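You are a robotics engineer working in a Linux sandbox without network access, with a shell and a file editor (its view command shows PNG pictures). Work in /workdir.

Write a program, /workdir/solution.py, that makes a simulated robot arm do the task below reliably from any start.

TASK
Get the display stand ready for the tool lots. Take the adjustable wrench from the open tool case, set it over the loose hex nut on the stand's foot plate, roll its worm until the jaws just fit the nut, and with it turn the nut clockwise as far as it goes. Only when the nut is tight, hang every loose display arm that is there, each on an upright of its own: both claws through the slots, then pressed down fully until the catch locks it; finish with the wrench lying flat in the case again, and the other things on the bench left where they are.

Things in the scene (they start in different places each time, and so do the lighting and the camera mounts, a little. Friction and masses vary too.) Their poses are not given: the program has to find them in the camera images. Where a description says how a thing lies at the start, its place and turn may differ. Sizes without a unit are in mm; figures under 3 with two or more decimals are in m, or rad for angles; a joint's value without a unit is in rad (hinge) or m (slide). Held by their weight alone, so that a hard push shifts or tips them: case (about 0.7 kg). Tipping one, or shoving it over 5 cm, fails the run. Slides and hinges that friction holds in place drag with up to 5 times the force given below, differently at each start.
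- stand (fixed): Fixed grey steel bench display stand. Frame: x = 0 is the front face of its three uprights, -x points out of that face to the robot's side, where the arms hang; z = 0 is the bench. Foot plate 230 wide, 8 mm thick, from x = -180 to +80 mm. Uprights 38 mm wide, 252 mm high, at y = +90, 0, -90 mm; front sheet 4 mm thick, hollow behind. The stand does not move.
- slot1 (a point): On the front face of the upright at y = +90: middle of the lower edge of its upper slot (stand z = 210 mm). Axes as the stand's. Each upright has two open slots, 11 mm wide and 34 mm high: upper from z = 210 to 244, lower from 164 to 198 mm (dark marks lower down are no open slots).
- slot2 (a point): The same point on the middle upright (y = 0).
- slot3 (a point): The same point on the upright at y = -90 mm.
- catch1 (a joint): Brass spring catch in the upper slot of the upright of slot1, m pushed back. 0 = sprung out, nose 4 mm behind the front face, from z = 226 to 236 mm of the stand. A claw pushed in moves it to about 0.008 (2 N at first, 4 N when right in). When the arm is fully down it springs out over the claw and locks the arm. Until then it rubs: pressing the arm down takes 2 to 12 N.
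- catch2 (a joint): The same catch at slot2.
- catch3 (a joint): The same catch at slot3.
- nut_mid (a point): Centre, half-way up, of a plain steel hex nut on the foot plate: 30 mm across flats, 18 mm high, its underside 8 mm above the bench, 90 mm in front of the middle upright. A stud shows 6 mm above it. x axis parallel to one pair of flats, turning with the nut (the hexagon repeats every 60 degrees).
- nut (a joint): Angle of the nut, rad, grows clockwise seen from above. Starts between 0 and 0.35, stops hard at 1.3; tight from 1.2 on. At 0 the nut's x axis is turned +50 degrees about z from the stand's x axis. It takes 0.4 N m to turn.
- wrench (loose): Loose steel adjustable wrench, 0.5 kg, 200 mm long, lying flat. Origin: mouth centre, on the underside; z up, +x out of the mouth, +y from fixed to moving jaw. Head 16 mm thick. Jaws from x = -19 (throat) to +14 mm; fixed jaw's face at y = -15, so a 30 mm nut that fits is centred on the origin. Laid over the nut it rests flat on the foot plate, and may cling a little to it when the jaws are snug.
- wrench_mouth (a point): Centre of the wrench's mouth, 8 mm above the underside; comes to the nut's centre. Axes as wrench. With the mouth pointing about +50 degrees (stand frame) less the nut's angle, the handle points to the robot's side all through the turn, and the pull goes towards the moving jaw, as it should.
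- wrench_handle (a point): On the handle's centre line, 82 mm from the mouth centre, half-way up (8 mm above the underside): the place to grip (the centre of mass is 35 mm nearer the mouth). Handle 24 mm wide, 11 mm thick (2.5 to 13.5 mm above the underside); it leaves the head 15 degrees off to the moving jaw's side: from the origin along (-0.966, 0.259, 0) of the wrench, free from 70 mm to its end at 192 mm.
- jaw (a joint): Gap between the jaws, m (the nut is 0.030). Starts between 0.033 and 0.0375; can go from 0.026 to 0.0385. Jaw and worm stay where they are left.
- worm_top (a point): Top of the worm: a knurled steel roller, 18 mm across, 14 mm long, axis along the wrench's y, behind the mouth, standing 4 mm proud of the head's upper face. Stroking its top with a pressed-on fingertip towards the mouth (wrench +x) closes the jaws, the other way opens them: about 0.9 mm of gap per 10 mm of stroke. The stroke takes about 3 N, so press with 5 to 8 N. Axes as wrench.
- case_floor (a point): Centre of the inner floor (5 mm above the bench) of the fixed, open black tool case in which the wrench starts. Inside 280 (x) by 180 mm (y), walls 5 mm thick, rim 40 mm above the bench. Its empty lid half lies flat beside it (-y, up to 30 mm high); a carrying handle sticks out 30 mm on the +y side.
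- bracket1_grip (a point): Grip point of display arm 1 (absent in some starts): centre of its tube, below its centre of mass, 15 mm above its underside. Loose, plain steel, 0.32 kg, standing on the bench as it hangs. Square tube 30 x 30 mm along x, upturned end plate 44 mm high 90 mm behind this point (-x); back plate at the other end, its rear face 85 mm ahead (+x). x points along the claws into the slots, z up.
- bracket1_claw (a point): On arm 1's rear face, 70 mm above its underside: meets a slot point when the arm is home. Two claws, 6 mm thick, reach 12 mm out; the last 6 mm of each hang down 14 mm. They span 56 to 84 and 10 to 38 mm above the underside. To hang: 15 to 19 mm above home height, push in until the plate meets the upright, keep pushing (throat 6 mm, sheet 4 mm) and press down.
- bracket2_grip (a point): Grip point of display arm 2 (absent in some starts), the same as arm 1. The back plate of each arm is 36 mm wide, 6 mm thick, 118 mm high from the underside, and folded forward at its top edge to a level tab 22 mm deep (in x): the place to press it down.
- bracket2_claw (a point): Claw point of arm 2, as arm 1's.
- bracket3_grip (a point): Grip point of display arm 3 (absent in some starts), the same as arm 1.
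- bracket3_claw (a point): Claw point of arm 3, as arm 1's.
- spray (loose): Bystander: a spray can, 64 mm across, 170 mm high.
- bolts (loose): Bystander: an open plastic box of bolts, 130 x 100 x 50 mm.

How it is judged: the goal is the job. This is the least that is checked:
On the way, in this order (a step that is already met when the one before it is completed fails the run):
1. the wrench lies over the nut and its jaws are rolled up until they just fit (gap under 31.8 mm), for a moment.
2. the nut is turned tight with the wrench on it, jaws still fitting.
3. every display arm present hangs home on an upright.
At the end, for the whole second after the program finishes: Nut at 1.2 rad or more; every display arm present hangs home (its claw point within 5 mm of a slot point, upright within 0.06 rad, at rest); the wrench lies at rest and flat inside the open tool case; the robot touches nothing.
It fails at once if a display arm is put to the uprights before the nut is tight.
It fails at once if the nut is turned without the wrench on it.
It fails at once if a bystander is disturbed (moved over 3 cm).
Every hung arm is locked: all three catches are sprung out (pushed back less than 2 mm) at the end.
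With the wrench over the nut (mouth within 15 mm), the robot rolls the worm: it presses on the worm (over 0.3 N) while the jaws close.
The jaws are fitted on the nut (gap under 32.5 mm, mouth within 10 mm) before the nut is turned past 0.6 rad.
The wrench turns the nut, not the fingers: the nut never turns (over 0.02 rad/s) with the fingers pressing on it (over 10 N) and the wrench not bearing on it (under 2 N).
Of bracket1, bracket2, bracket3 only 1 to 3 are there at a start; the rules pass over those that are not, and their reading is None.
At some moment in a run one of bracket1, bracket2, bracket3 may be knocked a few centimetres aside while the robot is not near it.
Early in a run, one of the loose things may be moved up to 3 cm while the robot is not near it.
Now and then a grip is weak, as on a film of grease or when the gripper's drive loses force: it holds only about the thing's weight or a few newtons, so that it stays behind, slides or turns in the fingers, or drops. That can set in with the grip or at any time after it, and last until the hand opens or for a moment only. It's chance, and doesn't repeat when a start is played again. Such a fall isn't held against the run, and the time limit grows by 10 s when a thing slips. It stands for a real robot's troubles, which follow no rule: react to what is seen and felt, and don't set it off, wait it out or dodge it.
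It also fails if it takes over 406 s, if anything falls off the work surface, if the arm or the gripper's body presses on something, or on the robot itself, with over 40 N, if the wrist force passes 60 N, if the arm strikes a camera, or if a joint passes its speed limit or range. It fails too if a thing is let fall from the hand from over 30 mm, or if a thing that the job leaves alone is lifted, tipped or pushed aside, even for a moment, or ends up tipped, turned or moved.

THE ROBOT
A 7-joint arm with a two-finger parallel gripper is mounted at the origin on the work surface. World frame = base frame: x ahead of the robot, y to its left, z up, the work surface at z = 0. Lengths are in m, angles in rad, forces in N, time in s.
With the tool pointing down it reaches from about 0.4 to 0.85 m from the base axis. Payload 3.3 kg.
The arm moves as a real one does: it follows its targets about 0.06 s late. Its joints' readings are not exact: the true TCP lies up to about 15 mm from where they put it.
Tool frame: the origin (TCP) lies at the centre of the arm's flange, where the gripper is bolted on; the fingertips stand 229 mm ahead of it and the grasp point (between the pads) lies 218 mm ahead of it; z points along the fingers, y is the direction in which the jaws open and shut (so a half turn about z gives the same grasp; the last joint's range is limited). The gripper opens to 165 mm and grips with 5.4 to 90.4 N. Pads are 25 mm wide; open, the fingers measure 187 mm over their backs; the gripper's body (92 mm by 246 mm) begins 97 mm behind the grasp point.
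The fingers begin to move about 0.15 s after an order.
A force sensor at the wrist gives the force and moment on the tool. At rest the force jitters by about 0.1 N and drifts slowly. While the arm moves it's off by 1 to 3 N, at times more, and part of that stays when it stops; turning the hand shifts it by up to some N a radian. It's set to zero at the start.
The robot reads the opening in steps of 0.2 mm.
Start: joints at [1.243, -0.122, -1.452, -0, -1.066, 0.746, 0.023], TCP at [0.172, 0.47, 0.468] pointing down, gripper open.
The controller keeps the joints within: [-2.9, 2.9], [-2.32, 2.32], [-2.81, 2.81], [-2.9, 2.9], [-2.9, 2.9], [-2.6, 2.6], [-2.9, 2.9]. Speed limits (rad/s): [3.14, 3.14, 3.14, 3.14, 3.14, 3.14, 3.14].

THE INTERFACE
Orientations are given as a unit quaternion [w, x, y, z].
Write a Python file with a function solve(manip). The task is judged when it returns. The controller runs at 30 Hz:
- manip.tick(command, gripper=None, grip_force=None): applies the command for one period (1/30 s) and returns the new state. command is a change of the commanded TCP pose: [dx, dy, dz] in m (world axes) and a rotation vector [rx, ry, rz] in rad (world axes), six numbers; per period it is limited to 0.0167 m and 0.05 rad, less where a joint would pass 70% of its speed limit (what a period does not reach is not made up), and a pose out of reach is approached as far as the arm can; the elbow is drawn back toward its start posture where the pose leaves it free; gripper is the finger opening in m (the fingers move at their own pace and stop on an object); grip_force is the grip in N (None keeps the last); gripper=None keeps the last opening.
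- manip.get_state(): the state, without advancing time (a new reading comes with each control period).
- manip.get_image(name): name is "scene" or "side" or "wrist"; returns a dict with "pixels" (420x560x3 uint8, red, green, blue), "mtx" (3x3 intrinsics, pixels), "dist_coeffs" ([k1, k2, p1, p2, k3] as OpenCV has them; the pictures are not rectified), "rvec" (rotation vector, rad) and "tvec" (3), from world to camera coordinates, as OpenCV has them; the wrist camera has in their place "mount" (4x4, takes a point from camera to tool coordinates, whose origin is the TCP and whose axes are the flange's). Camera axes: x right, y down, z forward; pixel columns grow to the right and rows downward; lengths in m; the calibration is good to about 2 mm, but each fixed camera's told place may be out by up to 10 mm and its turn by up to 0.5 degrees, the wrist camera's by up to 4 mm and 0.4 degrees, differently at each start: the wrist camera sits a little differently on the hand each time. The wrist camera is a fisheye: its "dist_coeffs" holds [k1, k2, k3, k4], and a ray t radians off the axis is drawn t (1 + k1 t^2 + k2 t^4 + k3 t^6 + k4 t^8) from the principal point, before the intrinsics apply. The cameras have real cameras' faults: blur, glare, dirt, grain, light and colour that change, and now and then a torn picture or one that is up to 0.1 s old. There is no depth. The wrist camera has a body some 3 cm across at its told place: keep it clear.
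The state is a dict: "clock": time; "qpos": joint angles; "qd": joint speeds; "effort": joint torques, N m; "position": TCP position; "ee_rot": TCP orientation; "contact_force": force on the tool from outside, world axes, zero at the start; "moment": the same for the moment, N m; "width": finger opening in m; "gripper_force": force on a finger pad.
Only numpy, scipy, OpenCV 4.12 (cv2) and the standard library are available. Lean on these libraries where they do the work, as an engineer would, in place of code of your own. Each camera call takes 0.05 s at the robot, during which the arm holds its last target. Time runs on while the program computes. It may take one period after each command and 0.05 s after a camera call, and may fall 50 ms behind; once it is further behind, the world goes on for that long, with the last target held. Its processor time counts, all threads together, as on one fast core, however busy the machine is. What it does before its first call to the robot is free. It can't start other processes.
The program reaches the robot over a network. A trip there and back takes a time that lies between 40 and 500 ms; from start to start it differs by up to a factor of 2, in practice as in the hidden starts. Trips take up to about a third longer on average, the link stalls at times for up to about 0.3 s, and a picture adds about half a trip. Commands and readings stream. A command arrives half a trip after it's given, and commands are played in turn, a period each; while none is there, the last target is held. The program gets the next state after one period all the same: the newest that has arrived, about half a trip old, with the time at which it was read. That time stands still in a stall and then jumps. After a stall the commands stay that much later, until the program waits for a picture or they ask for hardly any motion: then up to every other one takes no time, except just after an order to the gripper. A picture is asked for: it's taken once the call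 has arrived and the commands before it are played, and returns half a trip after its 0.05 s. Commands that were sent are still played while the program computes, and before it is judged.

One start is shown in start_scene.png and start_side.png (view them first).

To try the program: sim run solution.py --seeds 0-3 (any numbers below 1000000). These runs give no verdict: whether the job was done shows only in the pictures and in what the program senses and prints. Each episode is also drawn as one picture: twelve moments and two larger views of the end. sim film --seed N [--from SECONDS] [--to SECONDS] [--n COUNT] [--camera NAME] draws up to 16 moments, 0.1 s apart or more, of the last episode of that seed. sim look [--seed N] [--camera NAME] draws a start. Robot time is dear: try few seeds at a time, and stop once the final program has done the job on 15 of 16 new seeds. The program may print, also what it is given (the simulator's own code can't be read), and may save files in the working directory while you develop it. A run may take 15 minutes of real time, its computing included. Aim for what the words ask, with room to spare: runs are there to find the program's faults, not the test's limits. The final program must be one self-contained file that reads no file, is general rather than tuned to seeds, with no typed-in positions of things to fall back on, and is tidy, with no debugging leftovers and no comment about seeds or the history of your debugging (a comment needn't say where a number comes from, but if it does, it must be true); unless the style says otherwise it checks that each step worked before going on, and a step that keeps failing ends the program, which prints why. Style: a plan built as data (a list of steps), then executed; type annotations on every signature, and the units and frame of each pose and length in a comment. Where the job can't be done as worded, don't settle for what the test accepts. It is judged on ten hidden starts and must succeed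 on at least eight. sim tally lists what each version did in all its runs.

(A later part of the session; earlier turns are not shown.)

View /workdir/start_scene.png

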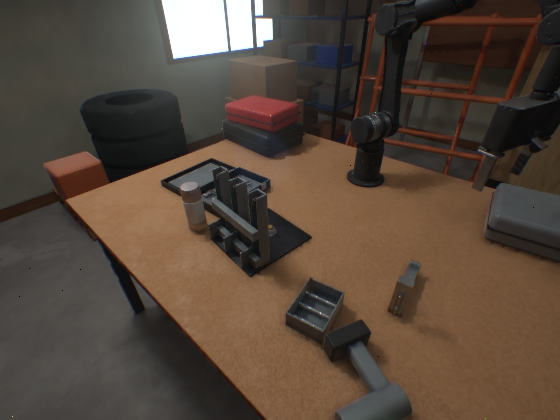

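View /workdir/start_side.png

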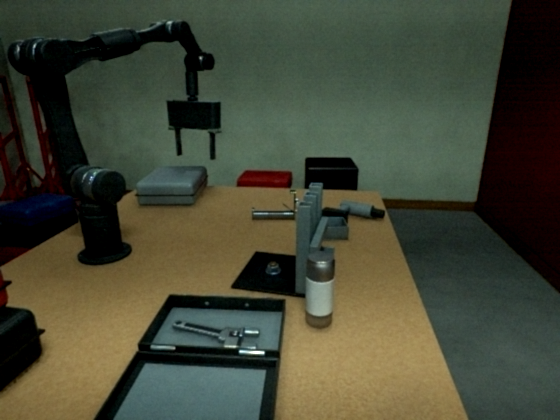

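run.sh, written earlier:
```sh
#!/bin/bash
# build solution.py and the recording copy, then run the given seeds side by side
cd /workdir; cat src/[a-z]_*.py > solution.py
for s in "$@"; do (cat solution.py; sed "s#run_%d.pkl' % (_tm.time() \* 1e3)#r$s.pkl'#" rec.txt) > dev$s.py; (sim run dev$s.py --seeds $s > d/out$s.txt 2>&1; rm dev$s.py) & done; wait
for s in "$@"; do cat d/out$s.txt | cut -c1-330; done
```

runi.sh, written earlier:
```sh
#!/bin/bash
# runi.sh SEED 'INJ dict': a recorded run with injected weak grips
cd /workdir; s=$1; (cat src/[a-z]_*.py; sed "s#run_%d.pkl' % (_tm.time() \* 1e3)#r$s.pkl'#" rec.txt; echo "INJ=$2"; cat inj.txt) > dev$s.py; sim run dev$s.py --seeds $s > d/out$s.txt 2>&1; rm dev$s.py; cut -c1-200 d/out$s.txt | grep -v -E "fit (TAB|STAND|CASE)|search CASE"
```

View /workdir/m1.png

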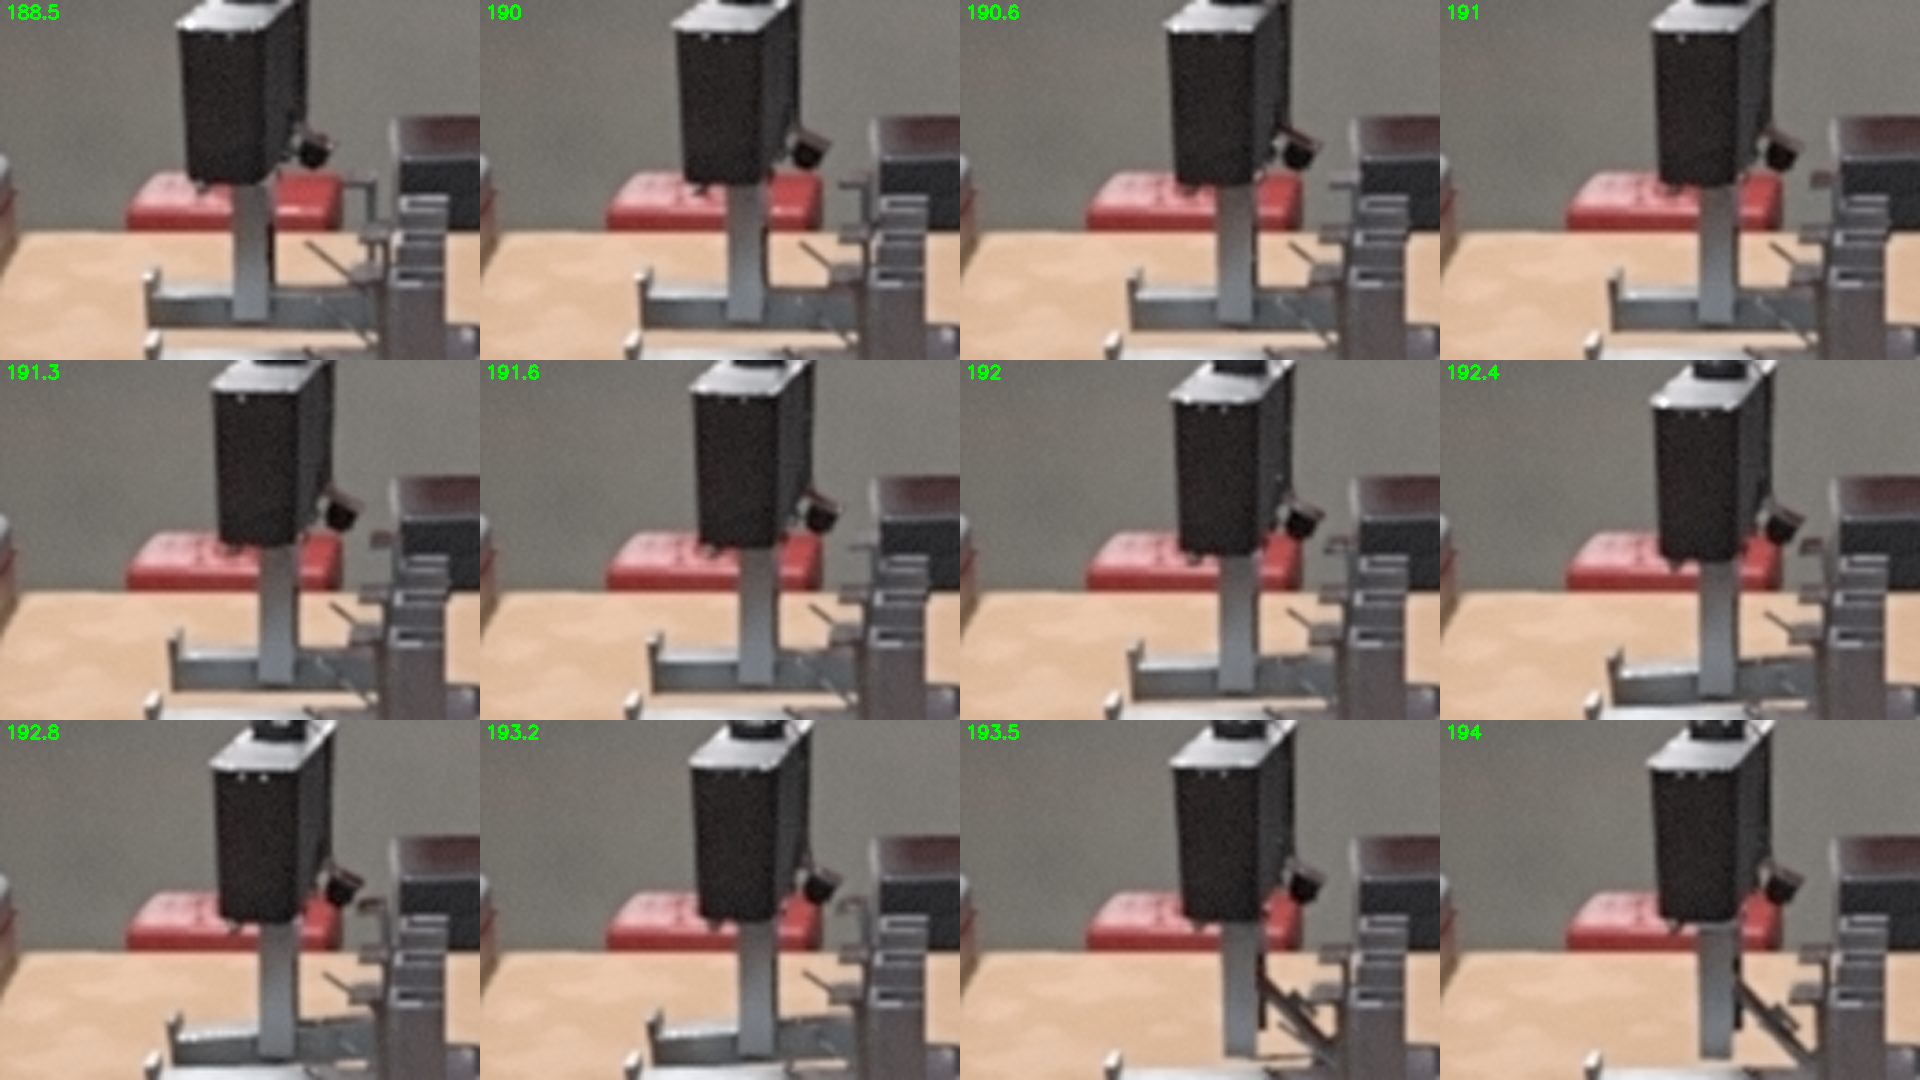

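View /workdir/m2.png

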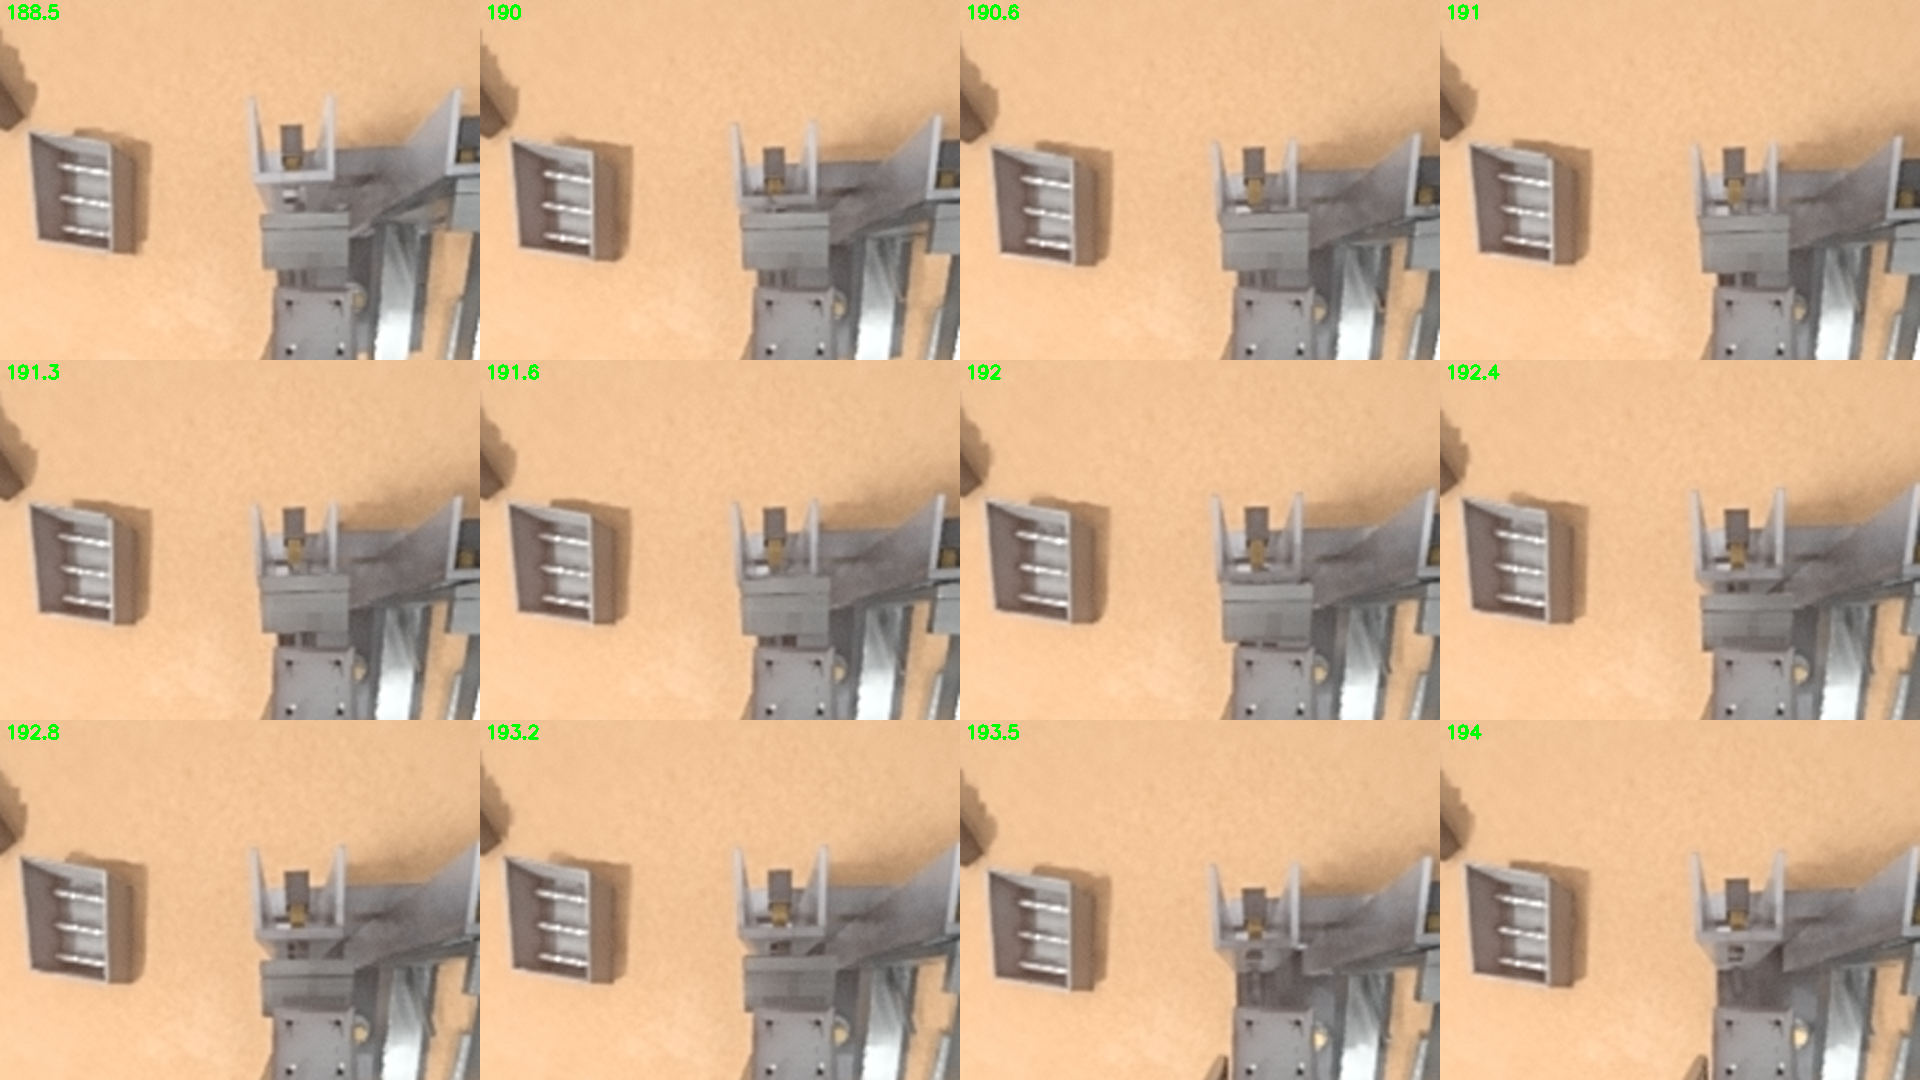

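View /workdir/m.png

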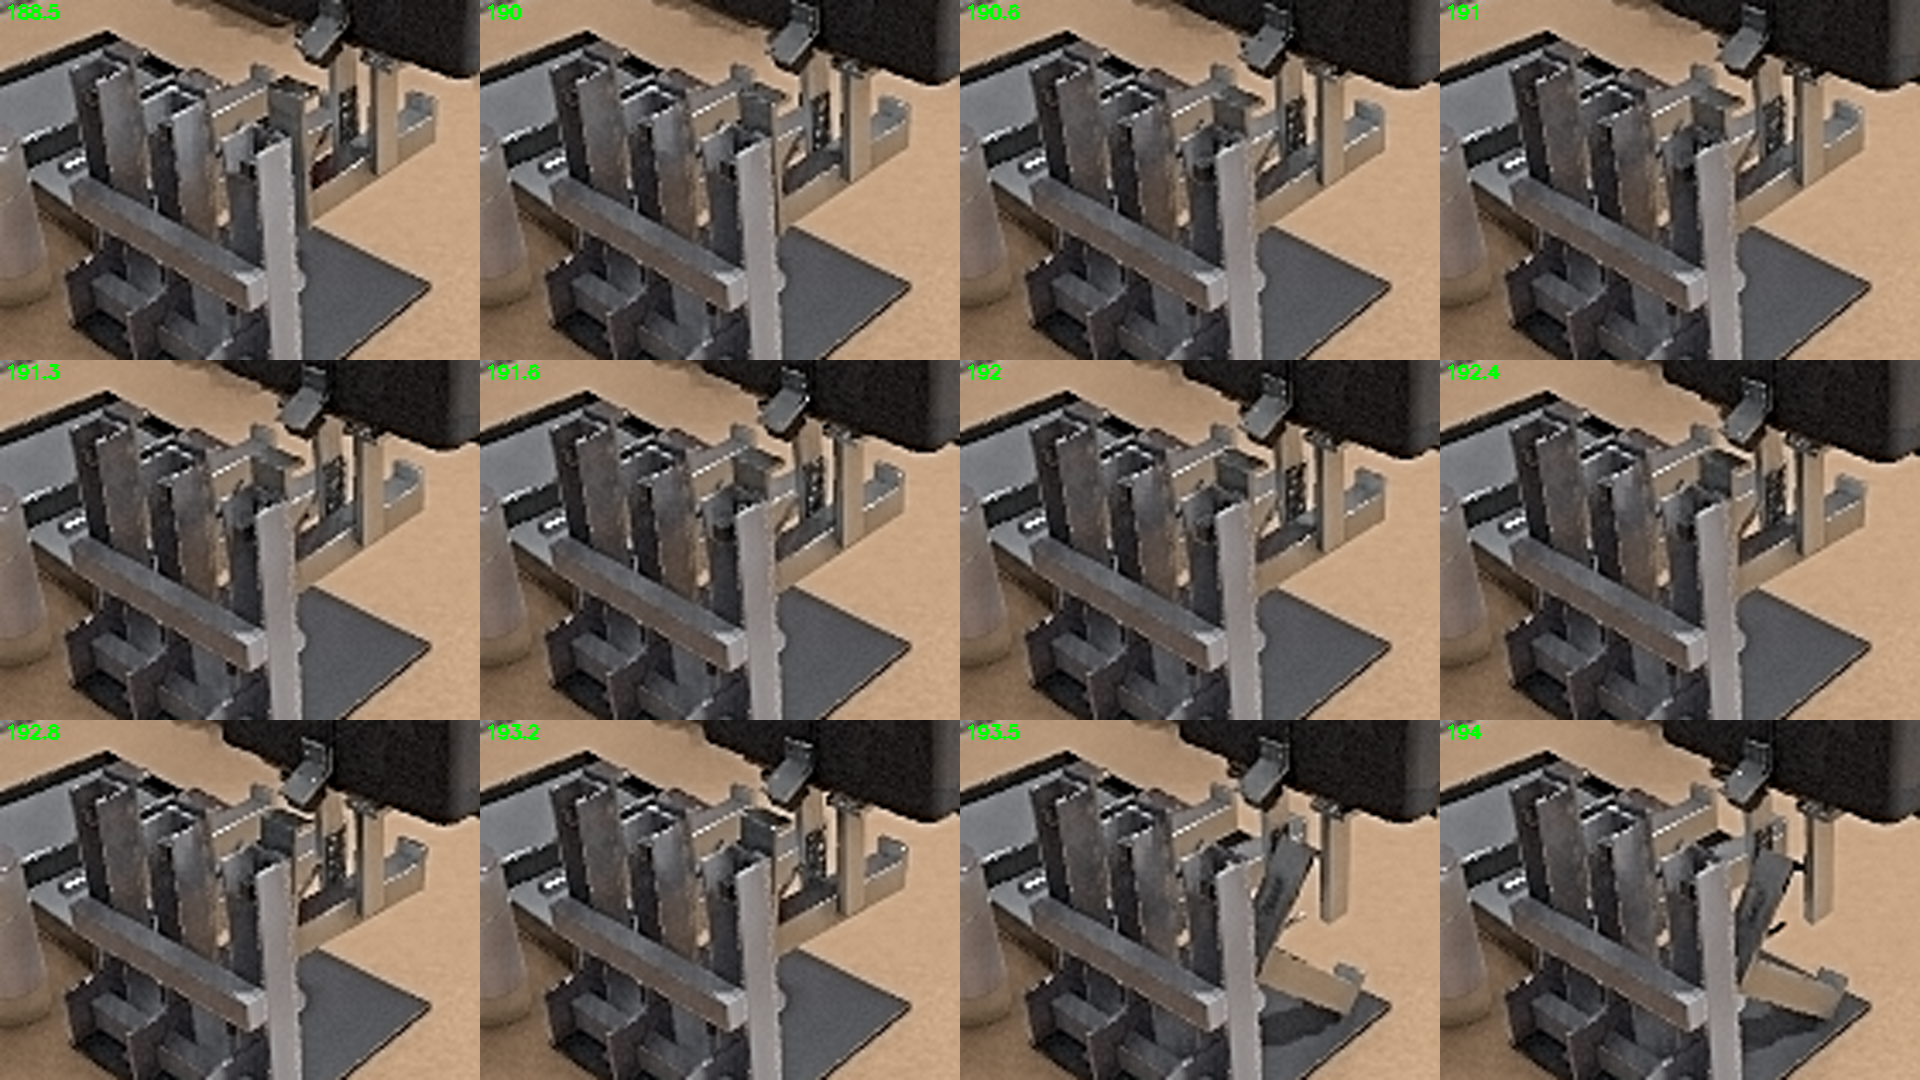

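```bash
cd /workdir && cat runi.sh run.sh; cat u.py; cat tr.py; ls *.py d/*.pkl; cat inj*.py 2>/dev/null; cat rec*.py 2>/dev/null; sim tally | tail -30
```

```text
#!/bin/bash
# runi.sh SEED 'INJ dict': a recorded run with injected weak grips
cd /workdir; s=$1; (cat src/[a-z]_*.py; sed "s#run_%d.pkl' % (_tm.time() \* 1e3)#r$s.pkl'#" rec.txt; echo "INJ=$2"; cat inj.txt) > dev$s.py; sim run dev$s.py --seeds $s > d/out$s.txt 2>&1; rm dev$s.py; cut -c1-200 d/out$s.txt | grep -v -E "fit (TAB|STAND|CASE)|search CASE"
#!/bin/bash
# build solution.py and the recording copy, then run the given seeds side by side
cd /workdir; cat src/[a-z]_*.py > solution.py
for s in "$@"; do (cat solution.py; sed "s#run_%d.pkl' % (_tm.time() \* 1e3)#r$s.pkl'#" rec.txt) > dev$s.py; (sim run dev$s.py --seeds $s > d/out$s.txt 2>&1; rm dev$s.py) & done; wait
for s in "$@"; do cat d/out$s.txt | cut -c1-330; done
import cv2,numpy as np,pickle
from scipy.spatial.transform import Rotation as Rot
np.set_printoptions(precision=4,suppress=True,linewidth=160)
def proj(im,s,P):
    if 'mount' in im:
        T=np.eye(4);T[:3,:3]=Rot.from_quat(s['ee_rot'],scalar_first=True).as_matrix();T[:3,3]=s['position'];T=T@im['mount']
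        Q=(P-T[:3,3])@T[:3,:3];r=np.hypot(Q[...,0],Q[...,1])+1e-9;t=np.arctan2(r,Q[...,2]);k=im['dist_coeffs']
        d=t*(1+k[0]*t**2+k[1]*t**4)/r;K=im['mtx']
        return np.stack([K[0,0]*Q[...,0]*d+K[0,2],K[1,1]*Q[...,1]*d+K[1,2]],-1)
    return cv2.projectPoints(P.reshape(-1,3),im['rvec'],im['tvec'],im['mtx'],im['dist_coeffs'])[0].reshape(*P.shape[:-1],2)
def ortho(im,s,c,z,hx,hy,res,yaw=0):
    X,Y=np.meshgrid(np.arange(-hx,hx,res),np.arange(hy,-hy,-res));co,si=np.cos(yaw),np.sin(yaw)
    P=np.stack([c[0]+co*X-si*Y,c[1]+si*X+co*Y,0*X+z],-1)
    return cv2.remap(im['pixels'][...,::-1].copy(),proj(im,s,P).astype('f'),None,cv2.INTER_CUBIC)
def tile(o,n):
    o=o+[o[0]*0]*(-len(o)%n);return np.vstack([np.hstack(o[i:i+n]) for i in range(0,len(o),n)])
def lab(c,t): cv2.putText(c,str(t),(5,18),0,.6,(0,255,0),2);return c
import subprocess
def film(seed,t,cam='wrist'):
    o=subprocess.run(f'sim film --seed {seed} --from {t} --to {t+.05} --n 1 --camera {cam}',shell=True,capture_output=True,text=True).stdout
    return cv2.imread(o.split()[-1])[:450,:600]
def filmortho(img,mount,s,c,z,hx,hy,res,yaw=0,f=142.9):
    X,Y=np.meshgrid(np.arange(-hx,hx,res),np.arange(hy,-hy,-res));co,si=np.cos(yaw),np.sin(yaw)
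    P=np.stack([c[0]+co*X-si*Y,c[1]+si*X+co*Y,0*X+z],-1)
    T=np.eye(4);T[:3,:3]=Rot.from_quat(s['ee_rot'],scalar_first=True).as_matrix();T[:3,3]=s['position'];T=T@mount
    Q=(P-T[:3,3])@T[:3,:3]
    return cv2.remap(img,(Q[...,:2]/Q[...,2:]*f+[299.5,224.5]).astype('f'),None,cv2.INTER_CUBIC)
import sys
from u import *
ims,log=pickle.load(open(f'd/r{sys.argv[1]}.pkl','rb'));a,b=map(float,sys.argv[2:4]);k=int(sys.argv[4]) if len(sys.argv)>4 else 3
for c,kw,s in [l for l in log if a<=l[2]['clock']<=b][::k]:
    R=Rot.from_quat(s['ee_rot'],scalar_first=True).as_matrix();tip=s['position']+R[:,2]*.229
    print(f"{s['clock']:.2f}",(c[:3]*3e4).round(0),(tip*1e3).round(1),np.degrees(R[:2,2]).round(1),'F',s['contact_force'].round(1),'M',s['moment'].round(2),round(s['width']*1e3,1),round(s['gripper_force']))
base.py
d/R.pkl
d/p0.pkl
d/p1.pkl
d/r108.pkl
d/r111.pkl
d/r2.pkl
d/r20.pkl
d/r21.pkl
d/r210.pkl
d/r22.pkl
d/r23.pkl
d/r303.pkl
d/r5.pkl
d/r6.pkl
d/r9.pkl
d/s1.pkl
d/s14.pkl
d/s16.pkl
d/s2.pkl
d/s5.pkl
d/s6.pkl
d/s9.pkl
dev.py
ed.py
ends.py
fl.py
fo.py
ft.py
fz.py
gp.py
hand.py
mo.py
p0.py
p1.py
p2.py
pr.py
solution.py
t.py
t1.py
t2.py
t3.py
t4.py
t5.py
t6.py
t7.py
t8.py
tr.py
u.py
v.py
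wk.py
versions 1-19: 24 runs
version 20, solution.py: 12 runs, on seeds 100-111; peak wrist force 36 N, highest fall 74 mm, largest shift of a thing to be left alone 0 mm
version 21, dev108.py: 1 runs, on seeds 108; peak wrist force 36 N, highest fall 64 mm, largest shift of a thing to be left alone 0 mm
version 22, dev111.py: 1 runs, on seeds 111; peak wrist force 28 N, highest fall 0 mm, largest shift of a thing to be left alone 0 mm
version 23, dev108.py: 1 runs, on seeds 108; peak wrist force 34 N, highest fall 0 mm, largest shift of a thing to be left alone 0 mm
version 24, dev111.py: 1 runs, on seeds 111; peak wrist force 27 N, highest fall 0 mm, largest shift of a thing to be left alone 0 mm
version 25, dev21.py: 1 runs, on seeds 21; peak wrist force 40 N, highest fall 0 mm, largest shift of a thing to be left alone 0 mm
version 26, solution.py: 12 runs, on seeds 200-211; peak wrist force 31 N, highest fall 1 mm, largest shift of a thing to be left alone 0 mm
version 27, dev210.py: 1 runs, on seeds 210; peak wrist force 27 N, highest fall 0 mm, largest shift of a thing to be left alone 0 mm
version 28, solution.py: 4 runs, on seeds 300-303; peak wrist force 29 N, highest fall 0 mm, largest shift of a thing to be left alone 0 mm
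version 29, dev303.py: 1 runs, on seeds 303; peak wrist force 6 N, highest fall 0 mm, largest shift of a thing to be left alone 0 mm
version 30, dev303.py: 1 runs, on seeds 303; peak wrist force 25 N, highest fall 0 mm, largest shift of a thing to be left alone 0 mm
version 31, solution.py as it stands: 12 runs, on seeds 400-411; peak wrist force 34 N, highest fall 8 mm, largest shift of a thing to be left alone 0 mm
```

```bash
cd /workdir && cat rec.txt inj.txt; cat base.py; for s in 303 111 210; do grep -E "press display arm . home" d/out$s.txt; done; t=$(grep -m1 "press display arm 1 home" d/out111.txt | awk '{print $1}'); python3 tr.py 111 $(echo "$t-4.5"|bc) $t 3
```

```text


import pickle as _pk, traceback as _tb, time as _tm
np.set_printoptions(suppress=True, linewidth=220)
_solve = solve
class _Rec:
    def __init__(s, m): s.m, s.log, s.ims = m, [], []
    def get_state(s): return s.m.get_state()
    def tick(s, c, **k):
        st = s.m.tick(c, **k); s.log.append((np.array(c), k, st)); return st
    def get_image(s, n):
        im = s.m.get_image(n); s.ims.append((n, im, len(s.log))); return im
def solve(manip):
    r = _Rec(manip)
    try: _solve(r)
    except Exception: print(_tb.format_exc())
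    finally: _pk.dump((r.ims, r.log), open('/workdir/d/run_%d.pkl' % (_tm.time() * 1e3), 'wb'))
def _desc(T): return np.r_[T[:3, 3] * 1e3, Rotation.from_matrix(T[:3, :3]).as_euler('xyz', degrees=True)].round(1).tolist()
_NAMES = {id(globals()[n]): n for n in 'STAND STUD CASE WRENCH ARM HAND FOOT_PLATE TAB'.split()}
_fit, _search = fit, search
def fit(views, model, start, spread, *a):
    r = _fit(views, model, start, spread, *a)
    if id(model) in _NAMES and _NAMES[id(model)] != 'HAND' and spread[0] < .009: print('         fit', _NAMES[id(model)], round(r.support, 2), 'moved', _desc(inverse(start) @ r.frame))
    return r
def search(views, model, c, h, y, cell, count):
    r = _search(views, model, c, h, y, cell, max(count, 2))
    print('         search', _NAMES.get(id(model)), [(round(x.support, 2), *[round(_desc(x.frame)[i]) for i in (0, 1, 5)]) for x in r[:6 if count > 6 else 2]])
    return r[:count]
_res = Robot.resistance
def _r(self, b):
    v = _res(self, b); print('         catch', round(self.state['clock'], 1), round(v, 2), 'way', round(self.trail[-1][0] * 1e3, 1)); return v
Robot.resistance = _r

_inj = dict(n=0, on=None, t=0, state=0)
_grip, _tick = Job.grip, _Rec.tick
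def _g(self, *a):
    _inj['n'] += 1; _inj.update(on=INJ.get(_inj['n']), t=self.robot.state['clock'], state=0); return _grip(self, *a)
Job.grip = _g
def _t(s, c, **k):
    i = _inj; now = s.log[-1][2]['clock'] if s.log else 0
    if i['on']:
        delay, kind, dur = i['on']
        if k.get('gripper', 0) > 0: i['on'] = None
        elif i['state'] == 0 and now > i['t'] + delay:
            print('   INJECT', round(now, 1), i['on']); i['state'] = 1
            k = dict(gripper=0.0, grip_force=5.4) if kind == 'weak' else dict(gripper=0.036, grip_force=20)
        elif i['state'] == 1 and now > i['t'] + delay + dur:
            k = dict(gripper=0.0, grip_force=85); i['on'] = None
    return _tick(s, c, **k)
_Rec.tick = _t
import numpy as np, pickle
from scipy.spatial.transform import Rotation as Rot
np.set_printoptions(precision=4,suppress=True,linewidth=150)
def down(h): return Rot.from_euler('z',h)*Rot.from_matrix([[-1,0,0],[0,1,0],[0,0,-1]])
class A:
    def __init__(s,m):
        s.m=m;s.s=m.get_state();s.p=s.s['position'].copy();s.R=s.rot();s.log=[];s.ims=[]
    def rot(s): return Rot.from_quat(s.s['ee_rot'],scalar_first=True)
    def tick(s,p,R,**k):
        s.s=s.m.tick(np.r_[p-s.p,(R*s.R.inv()).as_rotvec()],**k);s.p=p.copy();s.R=R;s.log.append((s.p,s.s))
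    def wait(s,t,**k):
        for i in range(int(t*30)): s.tick(s.p,s.R,**k)
    def move(s,p,R,v=.25):
        p=np.array(p,float);p0=s.p;R0=s.R;w=(R*R0.inv()).as_rotvec()
        n=int(30*max(1.5*np.linalg.norm(p-p0)/v,1.5*np.linalg.norm(w)/1.0,.4))
        for i in range(1,n+1):
            u=i/n;u=u*u*(3-2*u);s.tick(p0+u*(p-p0),Rot.from_rotvec(u*w)*R0)
    def snap(s,tag,names=('wrist',)):
        s.wait(.5)
        for n in names:
            im=s.m.get_image(n);s.tick(s.p,s.R);s.ims.append((tag,n,im,s.s))
        print(tag,round(s.s['clock'],2),(s.s['position']-s.p)*1e3,(s.rot()*s.R.inv()).as_rotvec(),s.s['contact_force'].round(1),s.s['qpos'].round(2))
     147.5 s  press display arm 1 home
     159.5 s  press display arm 2 home
     159.5 s  press display arm 3 home
     167.4 s  press display arm 1 home
     195.2 s  press display arm 2 home
     206.0 s  press display arm 3 home
     149.7 s  press display arm 1 home
     211.5 s  press display arm 2 home
     242.7 s  press display arm 3 home
bash: bc: command not found
```

```bash
cd /workdir && python3 tr.py 111 163.0 167.4 2; python3 tr.py 303 144 147.5 3
```

```text
163.02 [14.  1.  0.] [ 573.1 -101.5  176.3] [ 0. -0.] F [-0.1 -0.9 -3.3] M [-0.03  0.01 -0.  ] 29.5 85
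163.09 [14.  1.  0.] [ 574.1 -101.4  176.3] [ 0. -0.] F [ 0.1 -0.7 -3.7] M [-0.04  0.01 -0.02] 29.5 85
163.16 [14.  1.  0.] [ 575.1 -101.4  176.3] [ 0. -0.] F [-0.5 -0.4 -3.6] M [-0.04  0.02  0.  ] 29.5 85
163.22 [14.  1.  0.] [ 575.1 -101.2  176.3] [-0.1  0. ] F [-0.7 -0.3 -3.7] M [-0.04  0.04 -0.  ] 29.5 85
163.30 [14.  1.  0.] [ 575.1 -101.1  176.2] [-0.3  0. ] F [-2.5 -0.3 -3.3] M [-0.06  0.34 -0.  ] 29.5 85
163.37 [14.  1.  0.] [ 575.9 -101.2  176.1] [-0.3  0. ] F [-2.4 -0.1 -3.3] M [-0.05  0.36 -0.  ] 29.5 85
163.43 [14.  1.  0.] [ 577.1 -101.2  176.1] [-0.2  0. ] F [-2.9 -0.  -3.5] M [-0.06  0.42  0.01] 29.5 85
163.48 [14.  1.  0.] [ 577.9 -101.1  176.1] [-0.2  0. ] F [-2.8 -0.1 -3.4] M [-0.04  0.48  0.  ] 29.5 85
163.56 [14.  1.  0.] [ 579.1 -101.1  176. ] [-0.2  0. ] F [-3.2 -0.4 -3.1] M [-0.05  0.54  0.01] 29.5 85
163.62 [14.  1.  0.] [ 580.2 -101.1  176. ] [-0.2  0. ] F [-3.4 -0.5 -4. ] M [-0.07  0.63  0.01] 29.5 85
163.69 [14.  1.  0.] [ 581.2 -101.   175.9] [-0.2  0. ] F [-4.  -0.8 -3.8] M [-0.04  0.68  0.01] 29.5 85
163.77 [14.  1.  0.] [ 582.3 -101.   175.9] [-0.2  0. ] F [-4.1 -0.7 -3.6] M [-0.06  0.74  0.  ] 29.5 85
163.82 [14.  1.  0.] [ 582.8 -101.   176. ] [-0.2  0. ] F [-5.5 -0.3 -2.8] M [-0.06  1.03  0.01] 29.5 85
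163.90 [14.  1.  0.] [ 582.9 -100.8  176. ] [-0.3  0. ] F [-7.3  0.1 -1.2] M [-0.06  1.46  0.02] 29.5 85
163.97 [-1. -0.  0.] [ 582.9 -100.7  176. ] [-0.4  0. ] F [-8.9  0.3 -0.5] M [-0.08  1.75  0.01] 29.5 85
164.03 [-2. -0.  0.] [ 582.9 -100.7  176.1] [-0.6  0. ] F [-10.8  -0.2   0.8] M [-0.04  2.04  0.03] 29.5 85
164.05 [-2. -0.  0.] [ 582.9 -100.6  176.1] [-0.6  0. ] F [-11.2  -0.2   1. ] M [-0.04  2.14  0.03] 29.5 85
164.17 [-2. -0.  0.] [ 582.9 -100.6  176.2] [-0.7  0. ] F [-12.    0.    1.5] M [-0.04  2.33  0.03] 29.5 85
164.23 [-1. -0.  0.] [ 582.9 -100.6  176.2] [-0.7  0. ] F [-11.8  -0.    1.5] M [-0.04  2.32  0.03] 29.5 85
164.28 [  0.   0. -16.] [ 582.9 -100.6  176.2] [-0.7  0. ] F [-11.7   0.1   1.6] M [-0.01  2.31  0.01] 29.5 85
164.36 [  0.   0. -16.] [ 582.9 -100.7  176.2] [-0.7  0. ] F [-12.   -0.1   1.6] M [-0.03  2.33  0.01] 29.5 85
164.44 [  0.   0. -16.] [ 582.9 -100.6  176.2] [-0.7  0. ] F [-11.7   0.    1.6] M [-0.02  2.32  0.02] 29.5 85
164.50 [  0.   0. -16.] [ 582.9 -100.6  176.2] [-0.7  0. ] F [-11.8  -0.    1.7] M [-0.04  2.34  0.02] 29.5 85
164.57 [  0.   0. -16.] [ 582.9 -100.6  176.2] [-0.7  0. ] F [-11.7   0.1   2.3] M [-0.03  2.29  0.02] 29.5 85
164.62 [  0.   0. -16.] [ 582.9 -100.6  175.8] [-0.7  0. ] F [-12.3   0.3   3.7] M [0.06 2.32 0.  ] 29.5 85
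164.70 [  0.   0. -16.] [ 582.9 -100.7  175. ] [-0.7  0. ] F [-12.   -0.6   3.1] M [ 0.    2.24 -0.01] 29.5 85
164.77 [  0.   0. -16.] [ 582.9 -100.7  174.2] [-0.7  0. ] F [-12.3  -0.4   3. ] M [-0.01  2.22 -0.02] 29.5 85
164.83 [  0.   0. -16.] [ 582.9 -100.8  173.3] [-0.7  0. ] F [-11.9  -0.1   2.4] M [-0.05  2.21 -0.02] 29.5 85
164.90 [  0.   0. -16.] [ 582.9 -100.8  172.3] [-0.7  0. ] F [-12.3  -0.4   2.9] M [-0.07  2.22 -0.03] 29.5 85
164.97 [  0.   0. -16.] [ 582.9 -100.8  171.4] [-0.6  0. ] F [-12.   -0.2   2.6] M [-0.07  2.22 -0.04] 29.5 85
165.02 [  0.   0. -16.] [ 582.9 -100.9  170.7] [-0.6  0. ] F [-12.5  -0.9   2.6] M [-0.08  2.19 -0.03] 29.5 85
165.09 [  0.   0. -16.] [ 582.9 -100.8  169.7] [-0.6  0. ] F [-12.4  -0.6   3. ] M [-0.07  2.23 -0.03] 29.5 85
165.09 [  0.   0. -16.] [ 582.9 -100.8  169.7] [-0.6  0. ] F [-12.4  -0.6   3. ] M [-0.07  2.23 -0.03] 29.5 85
165.22 [  0.   0. -16.] [ 583.  -100.9  167.6] [-0.6  0. ] F [-12.2  -0.4   2.7] M [-0.08  2.2  -0.04] 29.5 85
165.30 [  0.   0. -16.] [ 583.  -100.9  167. ] [-0.6  0. ] F [-12.2  -0.9   2.7] M [-0.07  2.19 -0.05] 29.5 85
165.35 [  0.   0. -16.] [ 583.  -100.9  166.7] [-0.6  0. ] F [-12.4  -1.    3.6] M [-0.07  2.24 -0.04] 29.5 85
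165.43 [  0.   0. -16.] [ 583.  -100.9  165.7] [-0.6  0. ] F [-12.4  -0.5   2.8] M [-0.09  2.22 -0.05] 29.5 85
165.51 [  0.   0. -16.] [ 583.  -100.9  164.3] [-0.6  0. ] F [-12.1  -0.9   2.8] M [-0.09  2.21 -0.04] 29.5 85
165.57 [0. 0. 0.] [ 583.  -100.9  163.4] [-0.6  0. ] F [-12.4  -0.8   3.2] M [-0.08  2.2  -0.05] 29.5 85
165.62 [0. 0. 0.] [ 583.  -100.9  162.4] [-0.6  0. ] F [-12.2  -0.8   2.6] M [-0.07  2.2  -0.05] 29.5 85
165.70 [0. 0. 0.] [ 583.1 -100.8  161.1] [-0.6  0. ] F [-11.2  -0.    2.9] M [-0.06  2.28 -0.09] 29.5 85
165.77 [0. 0. 0.] [ 583.1 -100.9  160. ] [-0.6  0. ] F [-10.7  -0.1   2.1] M [-0.07  2.25 -0.08] 29.5 85
165.83 [0. 0. 0.] [ 583.1 -100.9  159.5] [-0.6  0. ] F [-11.8  -0.9   4.1] M [-0.07  2.29 -0.08] 29.5 85
165.90 [0. 0. 0.] [ 583.1 -100.9  159.5] [-0.6  0. ] F [-11.9  -0.9   4.4] M [-0.05  2.32 -0.07] 29.5 85
165.97 [0. 0. 0.] [ 583.1 -100.9  159.5] [-0.6  0. ] F [-11.9  -0.9   4.3] M [-0.04  2.3  -0.08] 29.5 85
166.03 [0. 0. 0.] [ 583.1 -100.9  159.5] [-0.6  0. ] F [-11.8  -0.9   4.5] M [-0.05  2.32 -0.08] 29.5 85
166.07 [0. 0. 0.] [ 583.1 -100.9  159.5] [-0.6  0. ] F [-11.9  -0.8   4.6] M [-0.06  2.32 -0.08] 29.5 85
166.17 [0. 0. 0.] [ 583.1 -100.9  159.5] [-0.6  0. ] F [-11.8  -0.9   4.5] M [-0.05  2.31 -0.07] 29.5 85
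166.22 [0. 0. 0.] [ 583.1 -100.9  159.5] [-0.6  0. ] F [-11.9  -1.    4.5] M [-0.07  2.33 -0.08] 29.5 85
166.30 [0. 0. 0.] [ 583.1 -100.9  159.5] [-0.6  0. ] F [-11.9  -0.8   4.7] M [-0.04  2.32 -0.07] 29.5 85
166.36 [-3. -0.  2.] [ 583.1 -100.9  159.5] [-0.6  0. ] F [-12.   -0.9   4.5] M [-0.04  2.35 -0.09] 29.5 85
166.43 [-14.  -0.   9.] [ 583.1 -100.9  159.5] [-0.6  0. ] F [-12.1  -1.    4.4] M [-0.05  2.34 -0.07] 29.5 85
166.50 [-19.  -0.  12.] [ 583.1 -100.9  159.5] [-0.6  0. ] F [-12.   -0.8   4.5] M [-0.05  2.35 -0.08] 29.5 85
166.56 [-19.  -0.  12.] [ 583.1 -100.9  159.5] [-0.6  0. ] F [-11.9  -0.9   5. ] M [-0.03  2.33 -0.08] 29.5 85
166.62 [-14.  -0.   9.] [ 583.1 -100.9  159.4] [-0.6  0. ] F [-11.1  -0.7   4.7] M [-0.04  2.12 -0.07] 29.5 85
166.70 [-3. -0.  2.] [ 583.2 -100.8  159.6] [-0.5 -0. ] F [-8.8 -0.6  1.8] M [-0.07  1.79 -0.07] 29.5 85
166.75 [0. 0. 0.] [ 583.2 -100.8  159.7] [-0.4 -0. ] F [-6.9 -0.5 -0.5] M [-0.05  1.56 -0.06] 29.5 85
166.82 [0. 0. 0.] [ 583.2 -100.8  159.8] [-0.3 -0. ] F [-5.3 -0.9 -3. ] M [-0.03  1.27 -0.05] 29.5 85
166.89 [0. 0. 0.] [ 583.1 -100.7  159.8] [-0.3 -0. ] F [-5.   0.3 -2.7] M [ 0.14  1.24 -0.  ] 29.8 40
166.97 [0. 0. 0.] [ 583.1 -100.7  159.8] [-0.2 -0. ] F [-5.3  0.1 -2.7] M [0.07 1.25 0.01] 29.8 40
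167.03 [0. 0. 0.] [ 585.5 -101.1  160.1] [ 0.1 -0.1] F [-0.5 -2.4  0.9] M [-0.02  0.04  0.  ] 34.1 0
167.10 [0. 0. 0.] [ 588.7 -101.5  160.7] [ 0.6 -0.2] F [ 0.4 -0.8  0.3] M [-0.03 -0.05 -0.02] 46.2 0
167.16 [0. 0. 0.] [ 588.4 -101.4  161. ] [ 0.6 -0.1] F [-0.1 -0.8 -0.1] M [-0.02  0.03 -0.01] 50.3 0
167.21 [0. 0. 0.] [ 588.5 -101.3  161.1] [ 0.6 -0.1] F [-0.2 -0.5  0.1] M [-0.03  0.02 -0.01] 51.5 0
167.30 [0. 0. 0.] [ 587.8 -101.1  160.8] [ 0.6 -0.1] F [-0.  -0.3 -0. ] M [-0.03  0.02  0.01] 52.0 0
167.37 [0. 0. 0.] [ 587.1 -100.9  160.4] [ 0.5 -0.1] F [-0.  -0.4 -0.2] M [-0.02  0.03  0.  ] 52.0 0
144.00 [  0.   0. -16.] [ 618.7 -119.9  176.6] [-0.8 -0. ] F [-14.9  -0.1   3.2] M [-0.01  2.65  0.25] 29.5 85
144.14 [  0.   0. -16.] [ 618.7 -119.9  176.6] [-0.9 -0. ] F [-15.8  -0.4   3.2] M [0.01 2.72 0.26] 29.5 85
144.23 [  0.   0. -16.] [ 618.7 -119.9  176.6] [-0.9 -0. ] F [-15.1  -0.4   1.3] M [-0.03  2.55  0.26] 29.5 85
144.33 [  0.   0. -16.] [ 618.7 -119.8  176.6] [-0.9 -0. ] F [-13.1  -0.7   1.3] M [-0.1   2.2   0.18] 29.5 85
144.45 [  0.   0. -16.] [ 618.7 -119.9  176.2] [-0.8 -0. ] F [-14.   -0.6   5.1] M [-0.01  2.27  0.19] 29.5 85
144.52 [  0.   0. -16.] [ 618.7 -120.   175.3] [-0.8 -0.1] F [-13.2  -0.3   4.3] M [-0.03  2.2   0.17] 29.5 85
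144.65 [  0.   0. -16.] [ 618.8 -120.2  173.4] [-0.8 -0.1] F [-12.6  -0.7   4.2] M [-0.05  2.14  0.16] 29.5 85
144.72 [  0.   0. -16.] [ 618.8 -120.3  172.4] [-0.8 -0.1] F [-12.2  -0.8   4.3] M [-0.05  2.13  0.15] 29.5 85
144.84 [  0.   0. -16.] [ 618.8 -120.5  170.6] [-0.7 -0.1] F [-12.3  -1.    4.6] M [-0.11  2.11  0.13] 29.5 85
144.95 [  0.   0. -16.] [ 618.8 -120.6  169.1] [-0.7 -0.1] F [-12.4  -0.8   4.4] M [-0.15  2.14  0.13] 29.5 85
145.03 [  0.   0. -16.] [ 618.9 -120.6  167.9] [-0.7 -0.2] F [-12.8  -0.6   4.7] M [-0.16  2.14  0.13] 29.5 85
145.12 [  0.   0. -16.] [ 618.9 -120.7  166.7] [-0.7 -0.2] F [-12.6  -1.6   4.2] M [-0.17  2.16  0.1 ] 29.5 85
145.22 [  0.   0. -16.] [ 618.9 -120.6  165.3] [-0.7 -0.2] F [-12.4  -1.5   4.1] M [-0.19  2.16  0.11] 29.5 85
145.34 [0. 0. 0.] [ 618.9 -120.7  163.5] [-0.7 -0.2] F [-12.2  -1.1   4.7] M [-0.2   2.14  0.1 ] 29.5 85
145.44 [0. 0. 0.] [ 619.  -120.7  162.1] [-0.6 -0.2] F [-11.5  -1.6   3.7] M [-0.24  2.19  0.15] 29.5 85
145.55 [0. 0. 0.] [ 619.  -120.7  160.6] [-0.6 -0.2] F [-12.2  -1.1   4.6] M [-0.21  2.23  0.14] 29.5 85
145.62 [0. 0. 0.] [ 619.  -120.7  160. ] [-0.6 -0.2] F [-12.6  -1.3   6.6] M [-0.18  2.3   0.14] 29.5 85
145.72 [0. 0. 0.] [ 619.  -120.7  160. ] [-0.6 -0.2] F [-12.4  -1.2   6.7] M [-0.18  2.31  0.16] 29.5 85
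145.84 [0. 0. 0.] [ 619.  -120.7  160.1] [-0.6 -0.2] F [-12.5  -1.4   6.8] M [-0.17  2.3   0.15] 29.5 85
145.94 [0. 0. 0.] [ 619.  -120.7  160. ] [-0.6 -0.2] F [-12.4  -1.3   6.6] M [-0.19  2.3   0.15] 29.5 85
146.04 [0. 0. 0.] [ 619.  -120.7  160. ] [-0.6 -0.2] F [-12.6  -1.3   6.7] M [-0.17  2.31  0.15] 29.5 85
146.12 [0. 0. 0.] [ 619.  -120.8  160.1] [-0.6 -0.2] F [-12.5  -1.3   6.6] M [-0.18  2.3   0.16] 29.5 85
146.24 [0. 0. 0.] [ 619.  -120.7  160. ] [-0.6 -0.2] F [-12.5  -1.4   6.7] M [-0.17  2.32  0.16] 29.5 85
146.33 [-3. -1.  2.] [ 619.  -120.7  160. ] [-0.6 -0.2] F [-12.6  -1.4   6.7] M [-0.18  2.33  0.15] 29.5 85
146.45 [-17.  -5.  12.] [ 619.  -120.7  160. ] [-0.6 -0.2] F [-12.7  -1.3   6.8] M [-0.18  2.33  0.15] 29.5 85
146.54 [-18.  -6.  13.] [ 619.  -120.7  160. ] [-0.6 -0.2] F [-12.6  -1.3   6.7] M [-0.18  2.34  0.15] 29.5 85
146.62 [-9. -3.  6.] [ 619.  -120.8  160. ] [-0.6 -0.2] F [-12.6  -1.4   6.9] M [-0.17  2.35  0.15] 29.5 85
146.75 [0. 0. 0.] [ 619.  -120.8  160.2] [-0.5 -0.2] F [-9.5 -1.2  3.1] M [-0.15  1.82  0.1 ] 29.5 85
146.83 [0. 0. 0.] [ 619.  -120.8  160.3] [-0.3 -0.1] F [-7.2 -1.8 -1. ] M [-0.31  1.41  0.03] 29.5 85
146.93 [0. 0. 0.] [ 619.1 -120.8  160.3] [-0.2 -0.1] F [-6.  -1.6 -1.8] M [-0.38  1.19  0.02] 29.8 40
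147.03 [0. 0. 0.] [ 619.1 -120.8  160.3] [-0.2 -0.1] F [-6.  -1.7 -1.4] M [-0.39  1.23  0.01] 29.8 40
147.14 [0. 0. 0.] [ 624.7 -120.6  161. ] [ 0.6 -0.2] F [ 1.2 -1.1  1.1] M [-0.05 -0.23 -0.01] 44.0 0
147.21 [0. 0. 0.] [ 624.6 -119.7  161.3] [ 0.6 -0.1] F [-0.8 -0.6  0.4] M [-0.02  0.04 -0.02] 50.0 0
147.33 [0. 0. 0.] [ 624.2 -118.9  161.2] [ 0.6 -0.1] F [-0.4 -0.4 -0.2] M [-0.   -0.01 -0.01] 51.8 0
147.45 [0. 0. 0.] [ 622.8 -119.9  160.8] [ 0.5 -0.1] F [-0.9 -0.2  0.5] M [-0.04  0.01 -0.01] 52.0 0
```

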